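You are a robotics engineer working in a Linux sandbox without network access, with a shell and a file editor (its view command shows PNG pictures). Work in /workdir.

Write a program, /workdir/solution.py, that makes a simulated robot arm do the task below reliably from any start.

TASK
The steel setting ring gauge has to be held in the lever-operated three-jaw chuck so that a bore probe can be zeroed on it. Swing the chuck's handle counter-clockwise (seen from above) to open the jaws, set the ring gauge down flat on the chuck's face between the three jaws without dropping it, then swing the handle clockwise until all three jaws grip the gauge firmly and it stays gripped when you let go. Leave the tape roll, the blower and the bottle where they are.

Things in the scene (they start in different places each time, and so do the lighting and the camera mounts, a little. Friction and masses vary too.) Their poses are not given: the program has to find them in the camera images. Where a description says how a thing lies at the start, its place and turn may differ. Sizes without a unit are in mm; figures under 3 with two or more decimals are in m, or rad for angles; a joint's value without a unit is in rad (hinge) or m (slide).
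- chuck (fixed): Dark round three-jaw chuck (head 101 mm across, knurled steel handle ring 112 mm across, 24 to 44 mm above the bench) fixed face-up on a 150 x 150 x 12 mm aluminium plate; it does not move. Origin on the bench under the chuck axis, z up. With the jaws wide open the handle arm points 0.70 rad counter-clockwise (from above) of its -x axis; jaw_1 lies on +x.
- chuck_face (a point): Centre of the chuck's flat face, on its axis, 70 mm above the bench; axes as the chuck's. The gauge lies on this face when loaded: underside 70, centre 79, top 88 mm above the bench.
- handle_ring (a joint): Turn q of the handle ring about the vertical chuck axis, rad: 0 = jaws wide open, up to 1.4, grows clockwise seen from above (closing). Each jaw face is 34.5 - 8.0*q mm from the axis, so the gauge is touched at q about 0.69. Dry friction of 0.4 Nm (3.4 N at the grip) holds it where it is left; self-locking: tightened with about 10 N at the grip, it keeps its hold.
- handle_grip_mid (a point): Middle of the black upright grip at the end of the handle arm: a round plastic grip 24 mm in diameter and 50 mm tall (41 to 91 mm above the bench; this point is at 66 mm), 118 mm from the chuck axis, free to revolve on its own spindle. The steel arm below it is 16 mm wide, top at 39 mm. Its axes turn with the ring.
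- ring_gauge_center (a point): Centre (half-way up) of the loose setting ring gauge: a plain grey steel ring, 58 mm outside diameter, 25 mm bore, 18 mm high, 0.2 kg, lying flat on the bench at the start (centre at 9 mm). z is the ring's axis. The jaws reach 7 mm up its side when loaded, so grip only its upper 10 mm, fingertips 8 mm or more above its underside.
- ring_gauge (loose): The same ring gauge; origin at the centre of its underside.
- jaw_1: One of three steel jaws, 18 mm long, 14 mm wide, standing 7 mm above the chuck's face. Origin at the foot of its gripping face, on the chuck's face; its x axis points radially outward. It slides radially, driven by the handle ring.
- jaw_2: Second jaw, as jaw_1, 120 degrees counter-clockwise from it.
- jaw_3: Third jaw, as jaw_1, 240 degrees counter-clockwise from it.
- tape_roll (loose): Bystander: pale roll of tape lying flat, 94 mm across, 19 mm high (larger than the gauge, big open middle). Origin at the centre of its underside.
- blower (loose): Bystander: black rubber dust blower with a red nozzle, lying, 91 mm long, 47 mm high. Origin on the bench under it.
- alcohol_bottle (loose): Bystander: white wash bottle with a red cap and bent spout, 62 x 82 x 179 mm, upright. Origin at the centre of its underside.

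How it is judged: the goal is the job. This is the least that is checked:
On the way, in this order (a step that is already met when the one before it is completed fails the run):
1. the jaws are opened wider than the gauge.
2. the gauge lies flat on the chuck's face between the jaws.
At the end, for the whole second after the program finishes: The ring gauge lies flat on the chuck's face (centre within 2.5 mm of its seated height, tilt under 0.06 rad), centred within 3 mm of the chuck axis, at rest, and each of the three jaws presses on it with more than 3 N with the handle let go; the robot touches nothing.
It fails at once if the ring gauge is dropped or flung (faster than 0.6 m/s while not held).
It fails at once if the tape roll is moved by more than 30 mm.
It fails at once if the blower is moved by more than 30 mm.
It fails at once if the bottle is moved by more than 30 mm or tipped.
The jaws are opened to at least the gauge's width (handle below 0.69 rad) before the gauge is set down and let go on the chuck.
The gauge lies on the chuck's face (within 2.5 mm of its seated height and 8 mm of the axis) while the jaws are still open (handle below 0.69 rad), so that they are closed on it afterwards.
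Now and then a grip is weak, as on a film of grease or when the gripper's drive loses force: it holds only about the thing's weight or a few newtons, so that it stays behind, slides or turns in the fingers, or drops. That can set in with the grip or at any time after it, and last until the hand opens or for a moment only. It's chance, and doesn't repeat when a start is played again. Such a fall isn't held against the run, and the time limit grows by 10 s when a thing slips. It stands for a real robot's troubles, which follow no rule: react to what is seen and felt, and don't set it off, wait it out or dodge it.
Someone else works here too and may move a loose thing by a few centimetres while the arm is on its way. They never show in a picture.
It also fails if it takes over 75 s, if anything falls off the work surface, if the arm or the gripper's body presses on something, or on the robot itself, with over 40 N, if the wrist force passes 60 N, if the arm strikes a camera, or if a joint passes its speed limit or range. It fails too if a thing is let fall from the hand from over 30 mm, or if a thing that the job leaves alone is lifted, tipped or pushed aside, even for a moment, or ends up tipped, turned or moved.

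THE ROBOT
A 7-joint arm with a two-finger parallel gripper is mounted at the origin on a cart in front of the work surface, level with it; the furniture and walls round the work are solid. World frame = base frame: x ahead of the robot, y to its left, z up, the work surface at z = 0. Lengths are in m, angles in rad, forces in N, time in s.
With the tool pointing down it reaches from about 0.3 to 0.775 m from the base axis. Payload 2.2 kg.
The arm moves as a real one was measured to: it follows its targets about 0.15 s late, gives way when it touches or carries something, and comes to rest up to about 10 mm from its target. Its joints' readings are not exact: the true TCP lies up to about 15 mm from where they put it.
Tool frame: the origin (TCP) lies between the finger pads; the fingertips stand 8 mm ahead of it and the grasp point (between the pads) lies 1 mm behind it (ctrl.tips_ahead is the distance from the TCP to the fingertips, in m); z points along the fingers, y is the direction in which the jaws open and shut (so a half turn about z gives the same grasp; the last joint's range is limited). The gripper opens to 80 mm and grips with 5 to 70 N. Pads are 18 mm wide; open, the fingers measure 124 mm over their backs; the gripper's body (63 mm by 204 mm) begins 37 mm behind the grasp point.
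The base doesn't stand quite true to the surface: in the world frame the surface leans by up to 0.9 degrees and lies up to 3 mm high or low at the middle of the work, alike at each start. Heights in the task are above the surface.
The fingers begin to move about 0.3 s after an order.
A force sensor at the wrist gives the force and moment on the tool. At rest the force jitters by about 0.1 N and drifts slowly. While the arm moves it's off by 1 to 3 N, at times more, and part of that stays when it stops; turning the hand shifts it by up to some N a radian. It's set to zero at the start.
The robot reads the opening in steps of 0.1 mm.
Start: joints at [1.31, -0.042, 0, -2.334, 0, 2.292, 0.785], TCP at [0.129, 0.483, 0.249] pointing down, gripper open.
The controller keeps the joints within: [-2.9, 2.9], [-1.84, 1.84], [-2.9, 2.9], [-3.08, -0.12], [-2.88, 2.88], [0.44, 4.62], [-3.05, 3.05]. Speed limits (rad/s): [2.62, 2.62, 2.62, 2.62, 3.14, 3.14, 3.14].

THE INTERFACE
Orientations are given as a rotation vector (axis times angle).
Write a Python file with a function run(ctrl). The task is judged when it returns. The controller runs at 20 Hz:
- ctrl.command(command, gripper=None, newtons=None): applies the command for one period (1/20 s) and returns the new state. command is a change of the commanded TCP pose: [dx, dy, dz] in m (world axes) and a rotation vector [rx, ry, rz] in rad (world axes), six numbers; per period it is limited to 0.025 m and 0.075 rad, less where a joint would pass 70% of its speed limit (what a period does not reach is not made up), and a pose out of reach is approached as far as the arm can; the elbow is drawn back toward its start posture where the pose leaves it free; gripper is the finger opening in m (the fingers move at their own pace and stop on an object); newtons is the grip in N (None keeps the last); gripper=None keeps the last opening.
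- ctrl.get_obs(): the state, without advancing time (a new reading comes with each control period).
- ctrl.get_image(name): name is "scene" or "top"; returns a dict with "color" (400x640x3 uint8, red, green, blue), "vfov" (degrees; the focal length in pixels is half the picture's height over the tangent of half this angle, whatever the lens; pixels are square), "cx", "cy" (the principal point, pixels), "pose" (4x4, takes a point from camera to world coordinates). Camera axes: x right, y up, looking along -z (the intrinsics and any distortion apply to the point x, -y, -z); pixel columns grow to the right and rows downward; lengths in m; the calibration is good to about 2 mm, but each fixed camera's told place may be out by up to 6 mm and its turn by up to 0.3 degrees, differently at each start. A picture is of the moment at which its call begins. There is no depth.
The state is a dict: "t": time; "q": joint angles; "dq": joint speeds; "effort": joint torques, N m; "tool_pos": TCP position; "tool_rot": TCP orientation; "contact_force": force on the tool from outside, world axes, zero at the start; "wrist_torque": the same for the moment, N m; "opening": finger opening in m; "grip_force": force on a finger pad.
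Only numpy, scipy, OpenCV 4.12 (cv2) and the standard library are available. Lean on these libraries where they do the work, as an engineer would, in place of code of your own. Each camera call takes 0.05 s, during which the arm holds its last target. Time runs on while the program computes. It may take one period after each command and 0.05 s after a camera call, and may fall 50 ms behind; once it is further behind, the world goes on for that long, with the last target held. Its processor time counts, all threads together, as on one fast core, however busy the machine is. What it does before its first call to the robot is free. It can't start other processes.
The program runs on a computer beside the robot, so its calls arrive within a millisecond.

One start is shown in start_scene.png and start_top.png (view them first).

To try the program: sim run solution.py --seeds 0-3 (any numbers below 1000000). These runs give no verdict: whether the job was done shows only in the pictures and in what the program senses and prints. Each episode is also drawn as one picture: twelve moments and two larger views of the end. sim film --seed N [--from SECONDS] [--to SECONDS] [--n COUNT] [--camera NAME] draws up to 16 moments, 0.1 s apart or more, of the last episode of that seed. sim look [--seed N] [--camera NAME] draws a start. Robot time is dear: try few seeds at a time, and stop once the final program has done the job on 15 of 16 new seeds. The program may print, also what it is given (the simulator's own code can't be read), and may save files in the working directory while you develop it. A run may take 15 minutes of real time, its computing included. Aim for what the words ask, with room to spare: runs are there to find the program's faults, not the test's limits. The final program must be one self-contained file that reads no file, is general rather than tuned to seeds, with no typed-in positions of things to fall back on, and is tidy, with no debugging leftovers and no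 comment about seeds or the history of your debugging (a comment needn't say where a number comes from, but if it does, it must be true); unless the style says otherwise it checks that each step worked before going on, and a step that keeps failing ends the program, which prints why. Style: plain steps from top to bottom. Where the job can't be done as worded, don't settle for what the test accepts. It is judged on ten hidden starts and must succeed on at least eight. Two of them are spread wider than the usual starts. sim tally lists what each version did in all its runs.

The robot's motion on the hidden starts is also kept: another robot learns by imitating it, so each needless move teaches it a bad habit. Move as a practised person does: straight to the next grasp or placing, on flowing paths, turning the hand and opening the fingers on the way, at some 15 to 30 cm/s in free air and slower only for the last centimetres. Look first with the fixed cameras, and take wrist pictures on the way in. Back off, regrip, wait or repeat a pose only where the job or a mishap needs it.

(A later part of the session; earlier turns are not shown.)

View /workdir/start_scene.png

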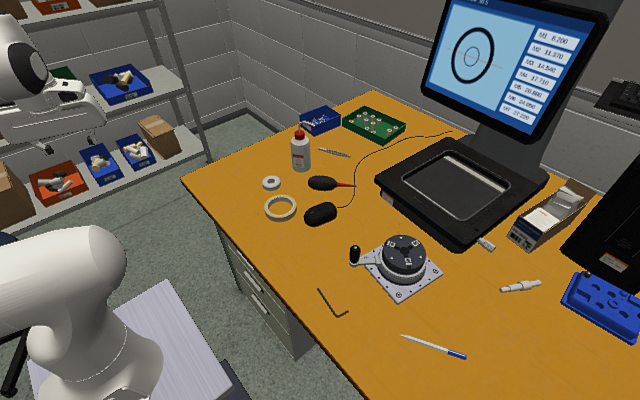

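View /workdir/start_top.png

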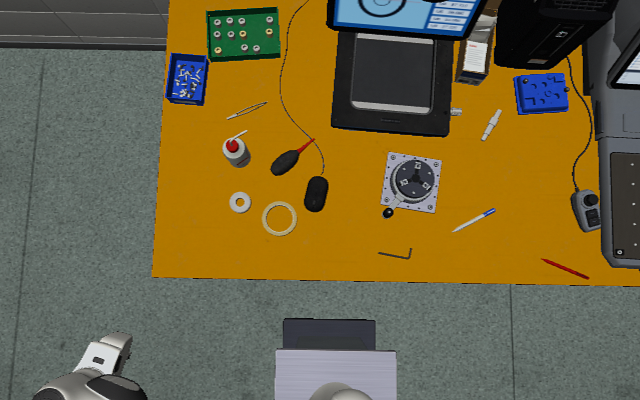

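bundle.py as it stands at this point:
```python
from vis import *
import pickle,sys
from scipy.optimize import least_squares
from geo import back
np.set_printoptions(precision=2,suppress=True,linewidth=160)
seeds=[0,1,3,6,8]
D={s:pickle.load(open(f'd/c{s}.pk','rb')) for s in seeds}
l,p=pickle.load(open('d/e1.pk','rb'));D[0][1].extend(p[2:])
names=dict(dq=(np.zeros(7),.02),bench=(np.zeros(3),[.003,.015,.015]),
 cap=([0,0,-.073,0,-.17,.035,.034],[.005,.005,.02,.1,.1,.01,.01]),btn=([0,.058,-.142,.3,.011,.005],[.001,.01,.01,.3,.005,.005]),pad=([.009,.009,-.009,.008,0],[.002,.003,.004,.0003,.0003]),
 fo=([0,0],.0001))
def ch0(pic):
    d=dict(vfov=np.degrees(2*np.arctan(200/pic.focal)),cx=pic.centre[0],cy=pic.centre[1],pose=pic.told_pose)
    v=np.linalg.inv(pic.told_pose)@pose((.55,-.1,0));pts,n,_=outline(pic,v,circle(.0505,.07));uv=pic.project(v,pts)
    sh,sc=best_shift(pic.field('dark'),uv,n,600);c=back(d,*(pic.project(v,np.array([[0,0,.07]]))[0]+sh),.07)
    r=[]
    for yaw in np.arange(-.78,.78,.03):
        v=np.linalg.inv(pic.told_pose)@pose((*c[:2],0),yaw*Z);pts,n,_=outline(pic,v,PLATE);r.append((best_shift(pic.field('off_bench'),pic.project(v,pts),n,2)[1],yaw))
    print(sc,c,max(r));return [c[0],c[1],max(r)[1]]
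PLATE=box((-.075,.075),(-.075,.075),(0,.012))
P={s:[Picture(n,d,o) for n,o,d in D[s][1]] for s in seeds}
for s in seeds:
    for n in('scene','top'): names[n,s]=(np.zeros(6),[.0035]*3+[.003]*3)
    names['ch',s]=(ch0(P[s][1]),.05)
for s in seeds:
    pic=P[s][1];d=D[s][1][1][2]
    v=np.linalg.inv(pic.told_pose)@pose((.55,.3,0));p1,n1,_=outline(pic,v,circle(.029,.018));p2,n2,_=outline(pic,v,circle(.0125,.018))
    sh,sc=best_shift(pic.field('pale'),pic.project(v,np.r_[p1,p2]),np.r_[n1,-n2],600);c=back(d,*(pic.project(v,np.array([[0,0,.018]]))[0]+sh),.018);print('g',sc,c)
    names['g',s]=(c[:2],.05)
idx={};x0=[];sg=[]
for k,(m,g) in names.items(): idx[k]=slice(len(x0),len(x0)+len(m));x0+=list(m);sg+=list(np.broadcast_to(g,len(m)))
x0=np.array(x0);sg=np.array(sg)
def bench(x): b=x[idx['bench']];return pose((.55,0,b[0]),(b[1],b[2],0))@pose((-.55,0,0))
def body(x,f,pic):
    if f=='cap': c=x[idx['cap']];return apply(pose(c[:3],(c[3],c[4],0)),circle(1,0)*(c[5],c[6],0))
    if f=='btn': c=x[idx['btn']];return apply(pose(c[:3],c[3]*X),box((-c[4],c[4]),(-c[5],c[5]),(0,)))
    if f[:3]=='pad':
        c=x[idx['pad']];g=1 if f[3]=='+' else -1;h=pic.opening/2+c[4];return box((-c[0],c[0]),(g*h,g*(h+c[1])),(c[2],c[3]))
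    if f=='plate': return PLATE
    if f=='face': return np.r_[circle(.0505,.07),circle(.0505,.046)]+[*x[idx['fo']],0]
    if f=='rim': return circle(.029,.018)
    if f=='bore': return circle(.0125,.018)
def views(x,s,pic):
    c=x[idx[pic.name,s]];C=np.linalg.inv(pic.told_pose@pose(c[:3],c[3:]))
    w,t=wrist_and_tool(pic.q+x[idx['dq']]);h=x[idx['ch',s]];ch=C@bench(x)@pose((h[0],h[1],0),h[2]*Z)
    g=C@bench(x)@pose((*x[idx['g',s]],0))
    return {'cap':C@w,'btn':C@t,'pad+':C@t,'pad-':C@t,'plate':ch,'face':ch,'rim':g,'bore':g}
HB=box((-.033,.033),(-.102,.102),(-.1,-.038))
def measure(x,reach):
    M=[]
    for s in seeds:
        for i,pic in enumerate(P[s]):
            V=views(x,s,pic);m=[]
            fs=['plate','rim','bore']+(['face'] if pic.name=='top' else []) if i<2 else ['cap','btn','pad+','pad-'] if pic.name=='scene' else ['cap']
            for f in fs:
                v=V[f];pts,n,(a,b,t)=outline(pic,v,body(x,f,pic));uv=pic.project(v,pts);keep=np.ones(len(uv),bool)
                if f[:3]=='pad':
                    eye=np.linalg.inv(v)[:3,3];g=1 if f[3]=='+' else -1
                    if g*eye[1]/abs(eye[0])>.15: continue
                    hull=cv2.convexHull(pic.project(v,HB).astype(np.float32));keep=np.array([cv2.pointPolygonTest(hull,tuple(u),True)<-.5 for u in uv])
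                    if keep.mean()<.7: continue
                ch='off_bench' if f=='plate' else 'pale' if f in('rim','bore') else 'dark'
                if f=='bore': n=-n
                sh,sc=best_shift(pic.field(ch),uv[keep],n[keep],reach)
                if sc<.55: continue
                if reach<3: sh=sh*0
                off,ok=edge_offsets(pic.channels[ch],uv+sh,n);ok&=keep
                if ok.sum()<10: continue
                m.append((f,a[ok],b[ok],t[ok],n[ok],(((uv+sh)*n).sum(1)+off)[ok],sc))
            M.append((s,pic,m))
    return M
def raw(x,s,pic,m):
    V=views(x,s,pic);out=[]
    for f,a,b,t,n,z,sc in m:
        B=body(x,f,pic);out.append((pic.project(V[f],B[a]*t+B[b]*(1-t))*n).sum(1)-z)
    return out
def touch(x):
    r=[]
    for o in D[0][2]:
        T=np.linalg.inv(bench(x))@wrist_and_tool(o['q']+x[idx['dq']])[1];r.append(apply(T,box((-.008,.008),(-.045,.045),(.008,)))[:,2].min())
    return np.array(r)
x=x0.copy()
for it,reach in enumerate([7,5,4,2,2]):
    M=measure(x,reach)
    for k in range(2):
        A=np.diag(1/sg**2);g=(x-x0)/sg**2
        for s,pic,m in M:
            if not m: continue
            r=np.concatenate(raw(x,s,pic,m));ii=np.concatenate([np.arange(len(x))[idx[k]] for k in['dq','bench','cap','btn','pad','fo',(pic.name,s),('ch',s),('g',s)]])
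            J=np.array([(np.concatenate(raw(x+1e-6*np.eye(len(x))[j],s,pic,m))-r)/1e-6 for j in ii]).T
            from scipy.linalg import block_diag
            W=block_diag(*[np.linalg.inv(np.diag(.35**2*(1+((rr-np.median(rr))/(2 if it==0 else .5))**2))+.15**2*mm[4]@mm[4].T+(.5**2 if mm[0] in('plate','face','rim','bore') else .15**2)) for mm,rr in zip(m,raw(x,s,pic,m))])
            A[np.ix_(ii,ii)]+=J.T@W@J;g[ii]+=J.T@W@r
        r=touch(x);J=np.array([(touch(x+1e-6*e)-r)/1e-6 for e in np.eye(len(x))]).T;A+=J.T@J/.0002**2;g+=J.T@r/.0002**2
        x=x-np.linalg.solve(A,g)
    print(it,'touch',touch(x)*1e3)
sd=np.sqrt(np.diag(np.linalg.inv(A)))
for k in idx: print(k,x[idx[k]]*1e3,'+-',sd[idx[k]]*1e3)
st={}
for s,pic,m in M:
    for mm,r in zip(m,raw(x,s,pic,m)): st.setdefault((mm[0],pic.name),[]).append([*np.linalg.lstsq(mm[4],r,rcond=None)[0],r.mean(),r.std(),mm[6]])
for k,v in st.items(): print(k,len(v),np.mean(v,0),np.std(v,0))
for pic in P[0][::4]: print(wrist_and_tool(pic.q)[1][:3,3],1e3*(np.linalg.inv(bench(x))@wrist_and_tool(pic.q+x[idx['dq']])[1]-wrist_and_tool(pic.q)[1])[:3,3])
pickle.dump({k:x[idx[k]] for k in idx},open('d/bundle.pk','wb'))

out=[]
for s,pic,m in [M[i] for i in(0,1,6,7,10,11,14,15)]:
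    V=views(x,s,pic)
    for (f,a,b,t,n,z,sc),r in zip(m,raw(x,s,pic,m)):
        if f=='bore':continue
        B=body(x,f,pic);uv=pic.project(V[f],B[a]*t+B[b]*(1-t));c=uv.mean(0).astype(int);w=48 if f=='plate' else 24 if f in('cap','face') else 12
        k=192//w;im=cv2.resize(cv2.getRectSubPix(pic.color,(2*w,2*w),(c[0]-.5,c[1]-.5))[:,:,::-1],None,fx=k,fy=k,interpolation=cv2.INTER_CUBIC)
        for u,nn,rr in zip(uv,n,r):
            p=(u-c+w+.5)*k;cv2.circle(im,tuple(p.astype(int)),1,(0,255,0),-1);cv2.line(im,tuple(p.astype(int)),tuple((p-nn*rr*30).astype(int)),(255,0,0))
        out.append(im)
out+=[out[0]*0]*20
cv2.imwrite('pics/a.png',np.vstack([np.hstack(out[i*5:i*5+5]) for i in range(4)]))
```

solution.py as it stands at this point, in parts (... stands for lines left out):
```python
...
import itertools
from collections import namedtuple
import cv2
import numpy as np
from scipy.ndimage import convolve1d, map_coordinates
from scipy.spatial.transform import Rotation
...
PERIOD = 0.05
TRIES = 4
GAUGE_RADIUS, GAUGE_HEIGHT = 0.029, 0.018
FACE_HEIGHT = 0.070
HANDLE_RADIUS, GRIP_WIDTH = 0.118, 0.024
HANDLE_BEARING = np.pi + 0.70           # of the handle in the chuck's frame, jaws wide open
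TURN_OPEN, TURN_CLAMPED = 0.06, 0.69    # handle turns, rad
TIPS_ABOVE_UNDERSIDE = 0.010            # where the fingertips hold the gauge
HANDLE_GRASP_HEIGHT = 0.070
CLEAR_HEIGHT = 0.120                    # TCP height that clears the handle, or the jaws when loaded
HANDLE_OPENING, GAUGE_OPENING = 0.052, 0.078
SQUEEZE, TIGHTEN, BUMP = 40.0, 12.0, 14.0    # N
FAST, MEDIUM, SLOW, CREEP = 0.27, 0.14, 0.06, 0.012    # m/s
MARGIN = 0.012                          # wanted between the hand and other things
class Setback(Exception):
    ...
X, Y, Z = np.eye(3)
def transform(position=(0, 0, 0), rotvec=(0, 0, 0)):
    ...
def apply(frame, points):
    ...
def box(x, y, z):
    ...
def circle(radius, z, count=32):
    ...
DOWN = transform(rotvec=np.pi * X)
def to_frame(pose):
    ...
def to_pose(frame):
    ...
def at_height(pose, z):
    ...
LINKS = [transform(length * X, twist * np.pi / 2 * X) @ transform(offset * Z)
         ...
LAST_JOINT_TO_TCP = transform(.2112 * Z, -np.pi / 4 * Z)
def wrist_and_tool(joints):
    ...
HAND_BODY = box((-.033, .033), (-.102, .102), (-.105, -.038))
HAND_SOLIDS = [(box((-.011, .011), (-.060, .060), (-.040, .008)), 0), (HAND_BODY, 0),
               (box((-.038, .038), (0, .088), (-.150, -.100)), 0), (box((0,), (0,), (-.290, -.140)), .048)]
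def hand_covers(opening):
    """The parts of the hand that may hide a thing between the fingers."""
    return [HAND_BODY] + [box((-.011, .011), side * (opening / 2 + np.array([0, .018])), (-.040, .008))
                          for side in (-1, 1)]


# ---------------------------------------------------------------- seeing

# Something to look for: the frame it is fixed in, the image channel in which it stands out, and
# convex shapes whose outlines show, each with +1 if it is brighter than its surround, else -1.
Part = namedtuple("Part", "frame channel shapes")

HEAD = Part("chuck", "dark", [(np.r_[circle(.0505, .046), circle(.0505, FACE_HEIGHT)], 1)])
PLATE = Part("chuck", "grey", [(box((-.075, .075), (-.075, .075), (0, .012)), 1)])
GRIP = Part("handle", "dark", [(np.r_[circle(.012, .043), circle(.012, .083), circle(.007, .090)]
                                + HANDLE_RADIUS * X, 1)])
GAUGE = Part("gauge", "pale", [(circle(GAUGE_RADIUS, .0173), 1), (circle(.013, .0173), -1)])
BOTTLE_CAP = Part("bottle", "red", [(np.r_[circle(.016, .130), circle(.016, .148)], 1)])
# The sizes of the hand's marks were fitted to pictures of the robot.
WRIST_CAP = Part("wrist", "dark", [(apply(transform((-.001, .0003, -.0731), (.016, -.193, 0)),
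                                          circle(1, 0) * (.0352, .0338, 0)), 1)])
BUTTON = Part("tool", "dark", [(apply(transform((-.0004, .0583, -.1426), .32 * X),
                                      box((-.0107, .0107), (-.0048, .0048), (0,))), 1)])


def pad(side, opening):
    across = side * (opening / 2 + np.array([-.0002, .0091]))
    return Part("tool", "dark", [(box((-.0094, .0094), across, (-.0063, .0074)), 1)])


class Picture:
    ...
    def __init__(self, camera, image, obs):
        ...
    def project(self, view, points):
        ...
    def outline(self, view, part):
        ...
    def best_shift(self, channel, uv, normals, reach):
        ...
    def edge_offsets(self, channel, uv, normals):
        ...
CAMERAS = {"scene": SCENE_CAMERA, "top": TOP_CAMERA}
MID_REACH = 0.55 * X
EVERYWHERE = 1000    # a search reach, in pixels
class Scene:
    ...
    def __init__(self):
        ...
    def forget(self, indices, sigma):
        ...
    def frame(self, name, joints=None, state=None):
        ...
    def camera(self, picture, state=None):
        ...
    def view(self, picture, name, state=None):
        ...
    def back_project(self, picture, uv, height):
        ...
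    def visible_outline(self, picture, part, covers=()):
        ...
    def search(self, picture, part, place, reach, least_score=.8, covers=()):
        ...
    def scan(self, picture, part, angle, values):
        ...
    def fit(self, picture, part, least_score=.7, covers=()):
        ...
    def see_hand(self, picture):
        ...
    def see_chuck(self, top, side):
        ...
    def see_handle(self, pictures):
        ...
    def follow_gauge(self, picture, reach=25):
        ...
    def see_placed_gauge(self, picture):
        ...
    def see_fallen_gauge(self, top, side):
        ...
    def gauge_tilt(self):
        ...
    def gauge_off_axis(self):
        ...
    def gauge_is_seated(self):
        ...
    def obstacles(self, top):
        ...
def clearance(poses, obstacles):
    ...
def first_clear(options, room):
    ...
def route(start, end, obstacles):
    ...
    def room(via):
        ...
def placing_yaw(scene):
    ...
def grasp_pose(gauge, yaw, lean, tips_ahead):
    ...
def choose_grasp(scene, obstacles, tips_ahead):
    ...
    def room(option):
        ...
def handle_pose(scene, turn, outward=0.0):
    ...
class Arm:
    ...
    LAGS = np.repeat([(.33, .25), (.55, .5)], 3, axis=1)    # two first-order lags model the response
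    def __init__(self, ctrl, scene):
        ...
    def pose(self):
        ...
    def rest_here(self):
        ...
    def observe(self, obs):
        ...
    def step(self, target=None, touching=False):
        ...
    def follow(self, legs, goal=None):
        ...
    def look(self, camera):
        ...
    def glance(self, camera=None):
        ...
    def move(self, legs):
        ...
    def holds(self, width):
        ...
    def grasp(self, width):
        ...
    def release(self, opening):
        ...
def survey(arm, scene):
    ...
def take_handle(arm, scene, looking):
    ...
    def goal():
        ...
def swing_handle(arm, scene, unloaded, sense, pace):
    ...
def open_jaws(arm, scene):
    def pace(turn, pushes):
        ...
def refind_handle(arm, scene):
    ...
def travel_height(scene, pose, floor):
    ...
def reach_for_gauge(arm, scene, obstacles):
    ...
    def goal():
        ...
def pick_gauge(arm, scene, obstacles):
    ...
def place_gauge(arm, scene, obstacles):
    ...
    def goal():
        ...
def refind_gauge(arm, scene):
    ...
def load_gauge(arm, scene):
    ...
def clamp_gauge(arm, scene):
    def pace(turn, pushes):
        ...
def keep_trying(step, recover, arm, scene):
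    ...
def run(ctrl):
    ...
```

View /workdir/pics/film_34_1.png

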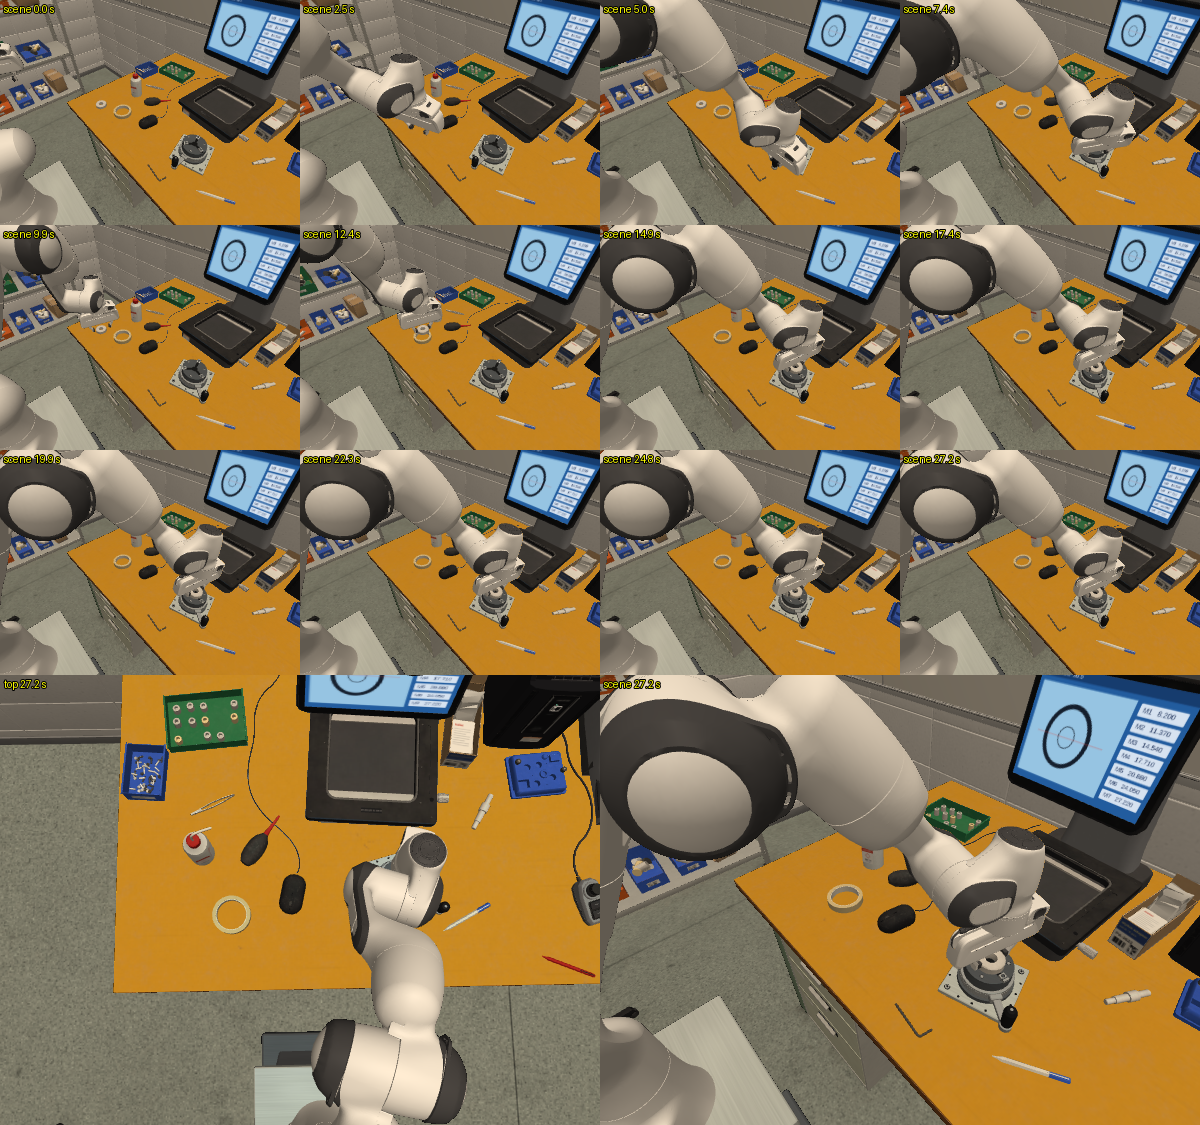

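```bash
cd /workdir; cat > idn.py <<'E'
from solution import *
import pickle
np.set_printoptions(precision=3,suppress=True,linewidth=170)
def jac(q):
    fr=np.eye(4);ax=[]
    for l,a in zip(LINKS,q): fr=fr@l@transform(rotvec=a*Z);ax.append(fr)
    p=(fr@LAST_JOINT_TO_TCP)[:3,3]
    return np.array([np.r_[np.cross(f[:3,2],p-f[:3,3]),f[:3,2]] for f in ax]).T
def series(log):
    t=[];U=[];O=[]
    for T,o in log:
        t.append(o['t']);U.append(T);O.append(o)
    return t,U,O
sets=[]
for f in('e1','c0','t1'):
    log=pickle.load(open(f'd/{f}.pk','rb'))[0];sets.append([(transform(p,r),o) for p,r,o in log])
log=pickle.load(open('d/run1.pk','rb'))[0];sets.append([(to_frame(tg+b),o) for o,tg,p,b,x,tc in log if o['t']<15])
rows=[]
for si,S in enumerate(sets):
    t=np.array([o['t'] for T,o in S]);tt=np.arange(t[0],t[-1],.05);k=np.searchsorted(t,tt+.01)-1
    for i in range(4,len(tt)-1):
        o=S[k[i]][1]
        if abs(o['t']-tt[i])>.01 or k[i]+1>=len(S) or np.linalg.norm(o['contact_force'])>4.5 or o['grip_force']>1 and o['opening']<.03: continue
        def err(T): return np.r_[T[:3,3]-o['tool_pos'],(Rotation.from_matrix(T[:3,:3])*Rotation.from_rotvec(o['tool_rot']).inv()).as_rotvec()]
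        a,b=S[k[i]-1][1],S[k[i]+1][1]
        rows.append((si,o['t'],[err(S[k[i-j]][0]) for j in range(4)],jac(o['q']),o['dq'],(b['dq']-a['dq'])/(b['t']-a['t']),(b['q']-a['q'])/(b['t']-a['t'])))
W=np.r_[1,1,1,.15,.15,.15]
print(np.std([r[4]-r[6] for r in rows],0))
for delay in ([1,0,0,0],[.5,.5,0,0],[0,1,0,0],[.33,.34,.33,0]):
  for use in('v','vf','vfa'):
    A=[];y=[]
    for si,t,E,J,dq,ddq,_ in rows:
        cols=[J*dq,J]+([J*np.tanh(dq/.01)] if 'f' in use else [])+([J*ddq] if 'a' in use else [])
        A.append(np.hstack(cols)*W[:,None]);y.append(np.dot(delay,E)*W)
    A=np.vstack(A);y=np.concatenate(y);c=np.linalg.lstsq(A,y,rcond=1e-4)[0]
    print(delay,use,(y-A@c).reshape(-1,6).std(0)*1e3)
    if use=='vfa': print(c.reshape(-1,7)*1e3)
E
python3 idn.py
```

```text
[0.009 0.008 0.007 0.008 0.008 0.009 0.015]
[1, 0, 0, 0] v [4.11  4.709 5.065 1.857 2.173 2.482]
[1, 0, 0, 0] vf [4.064 4.583 4.737 1.662 1.916 2.251]
[1, 0, 0, 0] vfa [3.857 3.495 3.784 1.616 1.86  1.868]
[[125.125 189.973 137.095 189.571 178.748 236.096 180.505]
 [  0.193   1.008  -1.466   2.044   2.271   2.013  -2.516]
 [  2.353   3.927   1.473   2.947  11.34    9.312  13.107]
 [  7.237  12.985   9.912  11.919   5.951  20.492   9.97 ]]
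[0.5, 0.5, 0, 0] v [3.77  4.12  4.457 1.792 2.085 2.222]
[0.5, 0.5, 0, 0] vf [3.716 4.022 4.179 1.6   1.813 1.97 ]
[0.5, 0.5, 0, 0] vfa [3.592 3.041 3.42  1.559 1.77  1.805]
[[101.851 168.324 113.293 166.923 154.884 213.819 156.59 ]
 [  0.233   1.077  -1.558   2.318   2.489   1.849  -2.792]
 [  1.639   3.677   0.952   2.709  11.146   9.476  12.756]
 [  6.52   10.875   8.675   9.595   3.941  17.283   6.835]]
[0, 1, 0, 0] v [3.514 3.785 3.931 1.735 2.008 2.072]
[0, 1, 0, 0] vf [3.458 3.713 3.709 1.548 1.721 1.808]
[0, 1, 0, 0] vfa [3.403 2.908 3.149 1.512 1.693 1.794]
[[ 78.577 146.674  89.492 144.276 131.021 191.541 132.675]
 [  0.274   1.147  -1.651   2.593   2.706   1.685  -3.068]
 [  0.926   3.426   0.43    2.471  10.951   9.64   12.406]
 [  5.804   8.765   7.437   7.271   1.931  14.073   3.699]]
[0.33, 0.34, 0.33, 0] v [3.483 3.499 3.954 1.739 2.014 2.06 ]
[0.33, 0.34, 0.33, 0] vf [3.422 3.414 3.726 1.552 1.727 1.79 ]
[0.33, 0.34, 0.33, 0] vfa [3.366 2.573 3.153 1.513 1.695 1.762]
[[ 78.952 146.704  90.442 144.301 131.285 191.609 132.033]
 [  0.247   1.141  -1.599   2.541   2.665   1.66   -3.005]
 [  1.077   3.435   0.572   2.568  10.961   9.752  12.642]
 [  5.767   8.839   6.987   7.433   1.92   14.128   4.109]]
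```

```bash
cd /workdir; cat >> idn.py <<'E'
si=np.array([r[0] for r in rows]);A=A.reshape(len(rows),6,-1);y=y.reshape(-1,6)
for sel in([0,1,2],[3]):
    m=np.isin(si,sel);c=np.linalg.lstsq(np.vstack(A[m]),y[m].ravel(),rcond=1e-4)[0];res=y-A@c
    print(sel,c.reshape(-1,7)*1e3)
    for s in range(4): print(s,res[si==s].mean(0)*1e3,res[si==s].std(0)*1e3)
    if sel[0]==0:
        np.set_printoptions(precision=1)
        for r,e in list(zip(rows,res))[::5]:
            if r[0]==3 or r[0]==0 and r[1]<6: print(r[0],'%.2f'%r[1],e*1e3)
E
python3 idn.py | tail -n +30
```

```text
[0, 1, 2] [[ 77.813 144.687  83.592 146.024 130.922 190.563 134.288]
 [  0.846   2.072  -2.103   3.367   3.262   1.976  -3.916]
 [  1.435   3.566   1.254   1.973   9.168  10.957  13.497]
 [  6.142   9.221   6.534   7.928   3.793  14.014   4.198]]
0 [ 0.302 -0.444 -0.376 -0.015 -0.711  0.107] [1.992 1.923 2.428 1.146 1.585 1.745]
1 [-1.24  -0.636  0.248 -0.152  0.476  0.019] [3.129 2.283 3.084 1.729 1.701 1.891]
2 [-0.383  1.083 -0.171  0.368  0.159 -0.218] [4.48  3.205 3.497 1.332 1.412 1.406]
3 [-1.567 -0.978  0.425  0.426 -0.248 -0.502] [3.749 2.825 4.152 2.085 1.812 2.163]
0 0.35 [ 0.1 -2.8 -0.2 -0.5 -0.2 -0.5]
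0 0.60 [-1.4 -3.5  5.9  2.3 -1.1 -1.7]
0 0.85 [-1.4 -1.5  4.3  4.  -2.3 -0.9]
0 1.10 [-3.  -2.1  2.8  3.3 -2.3 -2.6]
0 1.35 [-3.6 -1.5  3.2  3.6 -2.7 -4.3]
0 1.60 [-4.3 -3.5  2.   2.4 -2.5 -7.7]
0 1.85 [-5.9 -6.4 -0.9  0.9 -0.5 -5.3]
0 2.10 [-2.6 -6.4 -6.1 -2.3  2.5 -6. ]
0 2.35 [-3.6 -1.6 -6.1  1.   3.2 -4.6]
0 2.60 [-2.2 -1.5 -4.   0.5  1.4 -1.8]
0 2.85 [ 1.7 -0.  -1.5  0.5 -1.1 -0.8]
0 3.10 [ 2.9 -1.9 -0.7  0.5 -1.3  1.3]
0 3.35 [ 2.8 -1.9 -2.1  0.4 -0.6  0.5]
0 3.60 [ 3.2 -1.7 -1.3  0.5 -1.1  0.2]
0 3.85 [ 3.5 -1.6 -0.8  0.6 -1.3  0.2]
0 4.20 [ 3.1 -1.4 -1.6  0.6 -1.6  0.1]
0 4.45 [-1.  -1.2  2.2  1.   1.4 -0.1]
0 4.70 [-0.7 -0.4  4.3  1.4  0.1  0.1]
0 4.95 [ 0.9 -0.6  1.   1.2 -1.   0.2]
0 5.20 [ 1.  -0.5 -0.2  1.6 -1.2  1.3]
0 5.45 [ 1.7 -0.7  0.1  1.2 -1.7  1. ]
0 5.70 [ 2.3 -1.   0.6  0.8 -2.2  1.4]
3 0.73 [-4.1 -4.5  3.9  3.9 -2.4 -1.7]
3 1.03 [-0.5 -0.7  3.6  3.7 -2.6 -1.8]
3 1.33 [-0.3 -4.   4.6  3.5 -2.9 -4. ]
3 1.63 [-1.6 -6.5  2.3  3.  -1.8 -4. ]
3 1.93 [-2.2 -8.  -3.6  0.5  0.  -4.2]
3 2.23 [-2.2 -9.3 -8.  -2.8  3.3 -3.3]
3 2.53 [-4.7 -4.7 -8.5 -1.5  3.8 -1. ]
3 2.83 [-4.5 -1.4 -8.5 -1.2  3.1  0.1]
3 3.13 [ -5.4   1.5 -10.8   2.9   4.9  -0.9]
3 3.43 [ 5.9 -2.2  3.   2.3 -2.1 -0.6]
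3 3.68 [-2.3  1.4 -1.4  4.2  1.1 -0.3]
3 3.93 [-1.1  1.3 -0.9  2.4 -0.7 -1.1]
3 4.18 [-2.3  0.2  2.5  0.6 -0.2  0.8]
3 4.43 [-3.6  1.   2.7  0.7 -0.7 -0.3]
3 6.33 [-4.9 -0.9 -5.5  1.7  3.7  1.7]
3 6.63 [-0.6 -1.5 -1.5  1.   2.6  2.3]
3 6.93 [-5.6  0.4  2.5  0.5  1.5  1. ]
3 7.23 [-6.7  2.2 -1.3 -2.2  1.4  0.3]
3 7.53 [-8.1 -0.6  7.3 -1.5  1.2  2.9]
3 7.83 [-6.4 -0.3  3.3 -1.8 -0.2  1.9]
3 8.13 [-5.1 -1.3  3.9 -2.  -0.8  2.9]
3 8.43 [-2.7 -0.8  0.1 -1.5 -1.4  2.8]
3 8.73 [ 1.4  0.6 -3.5 -1.5 -0.5  3.1]
3 9.03 [-2.4 -0.2 -3.6 -3.4  1.5  2.9]
3 9.33 [ 1.3  2.1 -0.5 -2.6 -1.5  2.9]
3 9.63 [ 5.8 -0.2  1.8 -3.2 -1.7  1.6]
3 9.93 [-0.7 -1.4  0.2 -4.  -0.4 -0.2]
3 10.18 [ 2.2  0.4 -2.2 -1.5 -2.1 -0.2]
3 10.43 [-0.3  0.8 -3.1 -0.3 -1.1 -0.5]
3 10.68 [-0.3 -0.1 -2.   0.2 -1.4  0.7]
3 11.23 [-0.2  0.3  5.9  0.5 -2.   0.6]
3 11.53 [-8.  -1.9 -0.8  1.8 -1.2  0.5]
3 11.78 [-3.  -2.3  1.1  1.   0.9  0.3]
3 12.03 [-4.6  3.   8.5  3.  -2.2 -2.2]
3 12.33 [-7.1 -1.5  2.1  1.3 -0.7 -1.2]
3 12.58 [-5.9  0.7  2.8  1.6 -1.3 -1.8]
3 12.83 [-3.5  1.1  4.1  1.4 -0.6 -1.9]
3 13.08 [-4.1  0.4 -4.5  1.3  4.2 -1.6]
3 13.38 [ 3.   0.   0.5  2.  -0.3 -1.3]
3 13.68 [ 1.   1.  -0.4  2.3  0.5 -1.3]
3 13.98 [ 5.  -2.2  7.5  1.8 -0.4  0.2]
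3 14.23 [ 5.7 -1.3  3.4  0.8 -2.6 -0.2]
3 14.48 [ 2.9  0.3  0.4  1.  -0.6 -0. ]
3 14.73 [ 2.6 -2.4  2.1  0.1 -1.  -0.9]
[3] [[ 84.7 154.1 112.6 136.4 116.1 183.7 108.7]
 [  0.5  -3.4  -2.3  -2.   -0.    1.1   0.1]
 [ -0.2   3.4  -2.4   5.9  14.7   9.2  14. ]
 [  4.3   8.    9.    6.6  -1.   13.5   3.9]]
0 [ 1.7  0.3 -1.   0.2 -0.8  0.2] [2.1 2.2 2.6 1.1 1.6 2.7]
1 [ 0.1 -0.2 -0.3  0.   0.4  0.3] [3.7 2.4 3.7 1.6 1.8 1.7]
2 [-0.3  2.4 -1.7  0.8  0.4  0.1] [5.2 3.6 3.5 1.4 1.5 1.7]
3 [-0.1 -0.4 -0.2  0.6 -0.5  0. ] [3.6 2.5 3.8 1.8 1.7 1.7]
```

```bash
cd /workdir; python3 - <<'E'
s=open('bundle.py').read()
s=s.replace("names=dict(","T1=pickle.load(open('d/t1.pk','rb'));D[1][1].extend(T1[1][2:]);D[0][2].extend(T1[2])\nD[1][1].extend((c,o,im) for c,t,o,im,_,_ in pickle.load(open('d/run1.pk','rb'))[1][2:] if t<11)\nnames=dict(")
s=s.replace("fo=([0,0],.0001)","fo=([0,0.0173],.002)").replace("+[*x[idx['fo']],0]","").replace("if f=='plate': return PLATE","if f=='plate': return PLATE+[0,0,x[idx['fo']][0]]")
s=s.replace("return circle(.029,.018)","return circle(.029,x[idx['fo']][1])").replace("return circle(.0125,.018)","return circle(.013,x[idx['fo']][1])")
open('bundle.py','w').write(s)
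E
cp d/run1.pk d/keep1.pk; sed -i 's/run1.pk/keep1.pk/' bundle.py; OMP_NUM_THREADS=1 python3 bundle.py | tail -n +15 | grep -v "^('[cgst]" 
```

```text
4 touch [-0.25  0.17 -0.1   0.34 -0.05]
dq [-1.18 10.8   6.12 -1.15 19.12 -4.01 -5.55] +- [1.02 0.35 0.5  0.46 1.46 1.4  2.51]
bench [ 0.65 -7.21  3.16] +- [0.29 0.38 1.35]
cap [  -0.46    0.19  -73.11   15.04 -193.62   35.11   33.81] +- [0.2  0.18 0.32 1.1  1.33 0.03 0.03]
btn [  -0.16   58.35 -142.72  316.62   10.68    4.81] +- [0.16 0.11 0.33 9.44 0.05 0.03]
pad [ 8.79  9.34 -6.88  7.55 -0.2 ] +- [0.18 0.13 0.35 0.27 0.09]
fo [-0.14 15.68] +- [0.53 0.47]
('plate', 'scene') 5 [-0.17  0.07 -0.32  0.29  0.75] [0.07 0.04 0.07 0.04 0.02]
('rim', 'scene') 5 [-0.03 -0.14 -0.07  0.17  0.98] [0.04 0.03 0.03 0.02 0.  ]
('bore', 'scene') 5 [-0.04  0.19  0.26  0.21  0.96] [0.07 0.05 0.04 0.02 0.01]
('plate', 'top') 5 [ 0.08 -0.02 -0.06  0.18  0.95] [0.04 0.02 0.05 0.02 0.01]
('rim', 'top') 5 [-0.02 -0.03  0.02  0.12  0.99] [0.03 0.03 0.05 0.02 0.  ]
('bore', 'top') 5 [ 0.06 -0.03  0.53  0.15  0.98] [0.04 0.04 0.02 0.02 0.  ]
('face', 'top') 5 [ 0.07 -0.08 -0.06  0.26  0.97] [0.06 0.04 0.04 0.01 0.01]
('btn', 'scene') 135 [-0.01  0.    0.01  0.21  0.91] [0.13 0.13 0.07 0.06 0.05]
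('pad-', 'scene') 33 [ 0.   -0.02  0.    0.33  0.87] [0.13 0.21 0.1  0.09 0.05]
('pad+', 'scene') 19 [-0.04 -0.01  0.04  0.39  0.89] [0.2  0.18 0.09 0.11 0.06]
[0.13 0.48 0.25] [-5.57 -2.81 -4.73]
[0.41 0.2  0.2 ] [-4.42  0.04 -4.96]
[0.39 0.12 0.03] [-5.16 -0.59 -5.39]
[0.43 0.1  0.07] [-4.8  -0.01 -5.78]
[ 0.48 -0.04  0.15] [-3.61  1.68 -7.01]
[ 0.46 -0.24  0.12] [-2.25  3.5  -8.98]
[ 0.4  -0.29  0.07] [-2.28  4.11 -9.38]
[ 0.4  -0.29  0.02] [-2.71  4.77 -9.31]
[ 0.45 -0.1   0.15] [-3.17  2.66 -7.32]
[0.52 0.25 0.12] [-5.58  1.68 -5.35]
[0.46 0.42 0.08] [-6.27 -0.06 -5.18]
[ 0.45 -0.05  0.12] [-3.81  1.87 -6.83]
[ 0.45 -0.05  0.12] [-3.8   2.12 -6.87]
[0.42 0.1  0.12] [-4.72  1.15 -5.59]
[0.42 0.3  0.05] [-5.71 -0.05 -4.82]
[0.42 0.3  0.05] [-5.29 -1.08 -5.3 ]
```

```bash
cd /workdir; python3 - <<'E'
s=open('solution.py').read()
s=s.replace("[(circle(GAUGE_RADIUS, .0173), 1), (circle(.013, .0173), -1)]","[(circle(GAUGE_RADIUS, .0163), 1), (circle(.012, .0163), -1)]")
s=s.replace("circle(.016, .130), circle(.016, .148)","circle(.016, .120), circle(.016, .138)")
s=s.replace("transform((-.001, .0003, -.0731), (.016, -.193, 0))","transform((-.0005, .0002, -.0731), (.015, -.194, 0))").replace("(.0352, .0338, 0)","(.0351, .0338, 0)")
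s=s.replace("(-.0004, .0583, -.1426)","(-.0002, .0584, -.1427)").replace("box((-.0094, .0094), across, (-.0063, .0074))","box((-.0088, .0088), across, (-.0069, .0076))")
open('solution.py','w').write(s)
E
cat > off2.py <<'E'
from solution import *
import pickle
np.set_printoptions(precision=1,suppress=True,linewidth=170,floatmode='fixed',sign=' ')
B=pickle.load(open('d/bundle.pk','rb'))
rf=Scene();rf.state[JOINT_ERRORS]=B['dq'];rf.state[BENCH]=B['bench']
for mode in(0,1,2):
 print('mode',mode)
 for s in(0,1,3,6,8):
    log,pics,touch=pickle.load(open(f'd/c{s}.pk','rb'));P=[Picture(n,d,o) for n,o,d in pics];sc=Scene()
    if mode: sc.state[BENCH]=B['bench'];sc.forget(BENCH,(.0004,.001,.002))
    if mode==2: sc.state[JOINT_ERRORS]=B['dq'];sc.forget(JOINT_ERRORS,.004)
    sc.see_chuck(P[1],P[0]);sc.follow_gauge(P[1],EVERYWHERE);sc.follow_gauge(P[0]);out=[]
    for i,p in enumerate(P):
        sc.see_hand(p)
        if i in(19,41): out+=[(sc.frame('tool',P[k].joints)[:3,3]-rf.frame('tool',P[k].joints)[:3,3]-np.r_[sc.state[I]-B[n,s][:2],0])*1e3 for k,I,n in((18,CHUCK_XY,'ch'),(40,GAUGE_XY,'g'))]
    print(s,*out)
E
OMP_NUM_THREADS=1 python3 off2.py
```

```text
mode 0
0 [ 0.4  1.0 -0.6] [ 0.6  1.7  1.4] [-0.2  0.3 -0.1] [ 0.1  0.8  0.9]
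1 [-0.3  0.6 -0.5] [-0.3  1.1  1.0] [-0.8  0.0 -0.0] [-0.4  0.0  1.1]
3 [-0.2  0.4 -1.2] [-0.1  1.0  1.2] [-0.9 -0.4 -0.4] [-0.6 -0.1  1.0]
6 [ 0.1  0.3 -0.2] [ 0.3  1.0  1.1] [-0.4 -0.2  0.1] [-0.2  0.0  0.5]
8 [-0.6  0.7  0.5] [ 0.2  0.9  2.6] [-0.8 -0.3  0.7] [-0.0  0.1  1.7]
mode 1
0 [-0.1  0.7  0.9] [ 0.1  1.1  1.6] [-0.3  0.3  0.8] [ 0.0  0.6  1.2]
1 [-0.7  0.5  0.5] [-0.5  0.7  1.3] [-1.0  0.1  0.6] [-0.4  0.1  1.0]
3 [-0.3  0.7 -0.2] [-0.0  1.2  0.6] [-0.7 -0.1  0.1] [-0.2  0.2  0.2]
6 [-0.1  0.2  0.7] [ 0.1  0.6  1.5] [-0.4 -0.2  0.4] [-0.2  0.0  0.5]
8 [-0.5  0.9  0.9] [ 0.3  1.1  1.9] [-0.6 -0.0  0.8] [ 0.2  0.4  1.0]
mode 2
0 [-0.1  0.6  0.6] [ 0.1  1.0  1.1] [-0.4  0.2  0.7] [ 0.1  0.5  1.0]
1 [-0.7  0.4  0.4] [-0.6  0.7  0.8] [-0.9  0.1  0.6] [-0.4  0.2  0.9]
3 [-0.4  0.5 -0.3] [-0.1  1.0  0.1] [-0.6 -0.1  0.1] [-0.2  0.3  0.2]
6 [-0.1  0.1  0.5] [ 0.1  0.5  1.0] [-0.4 -0.1  0.3] [-0.2  0.1  0.4]
8 [-0.5  0.8  0.6] [ 0.1  1.0  1.1] [-0.5 -0.0  0.7] [ 0.1  0.4  0.8]
```

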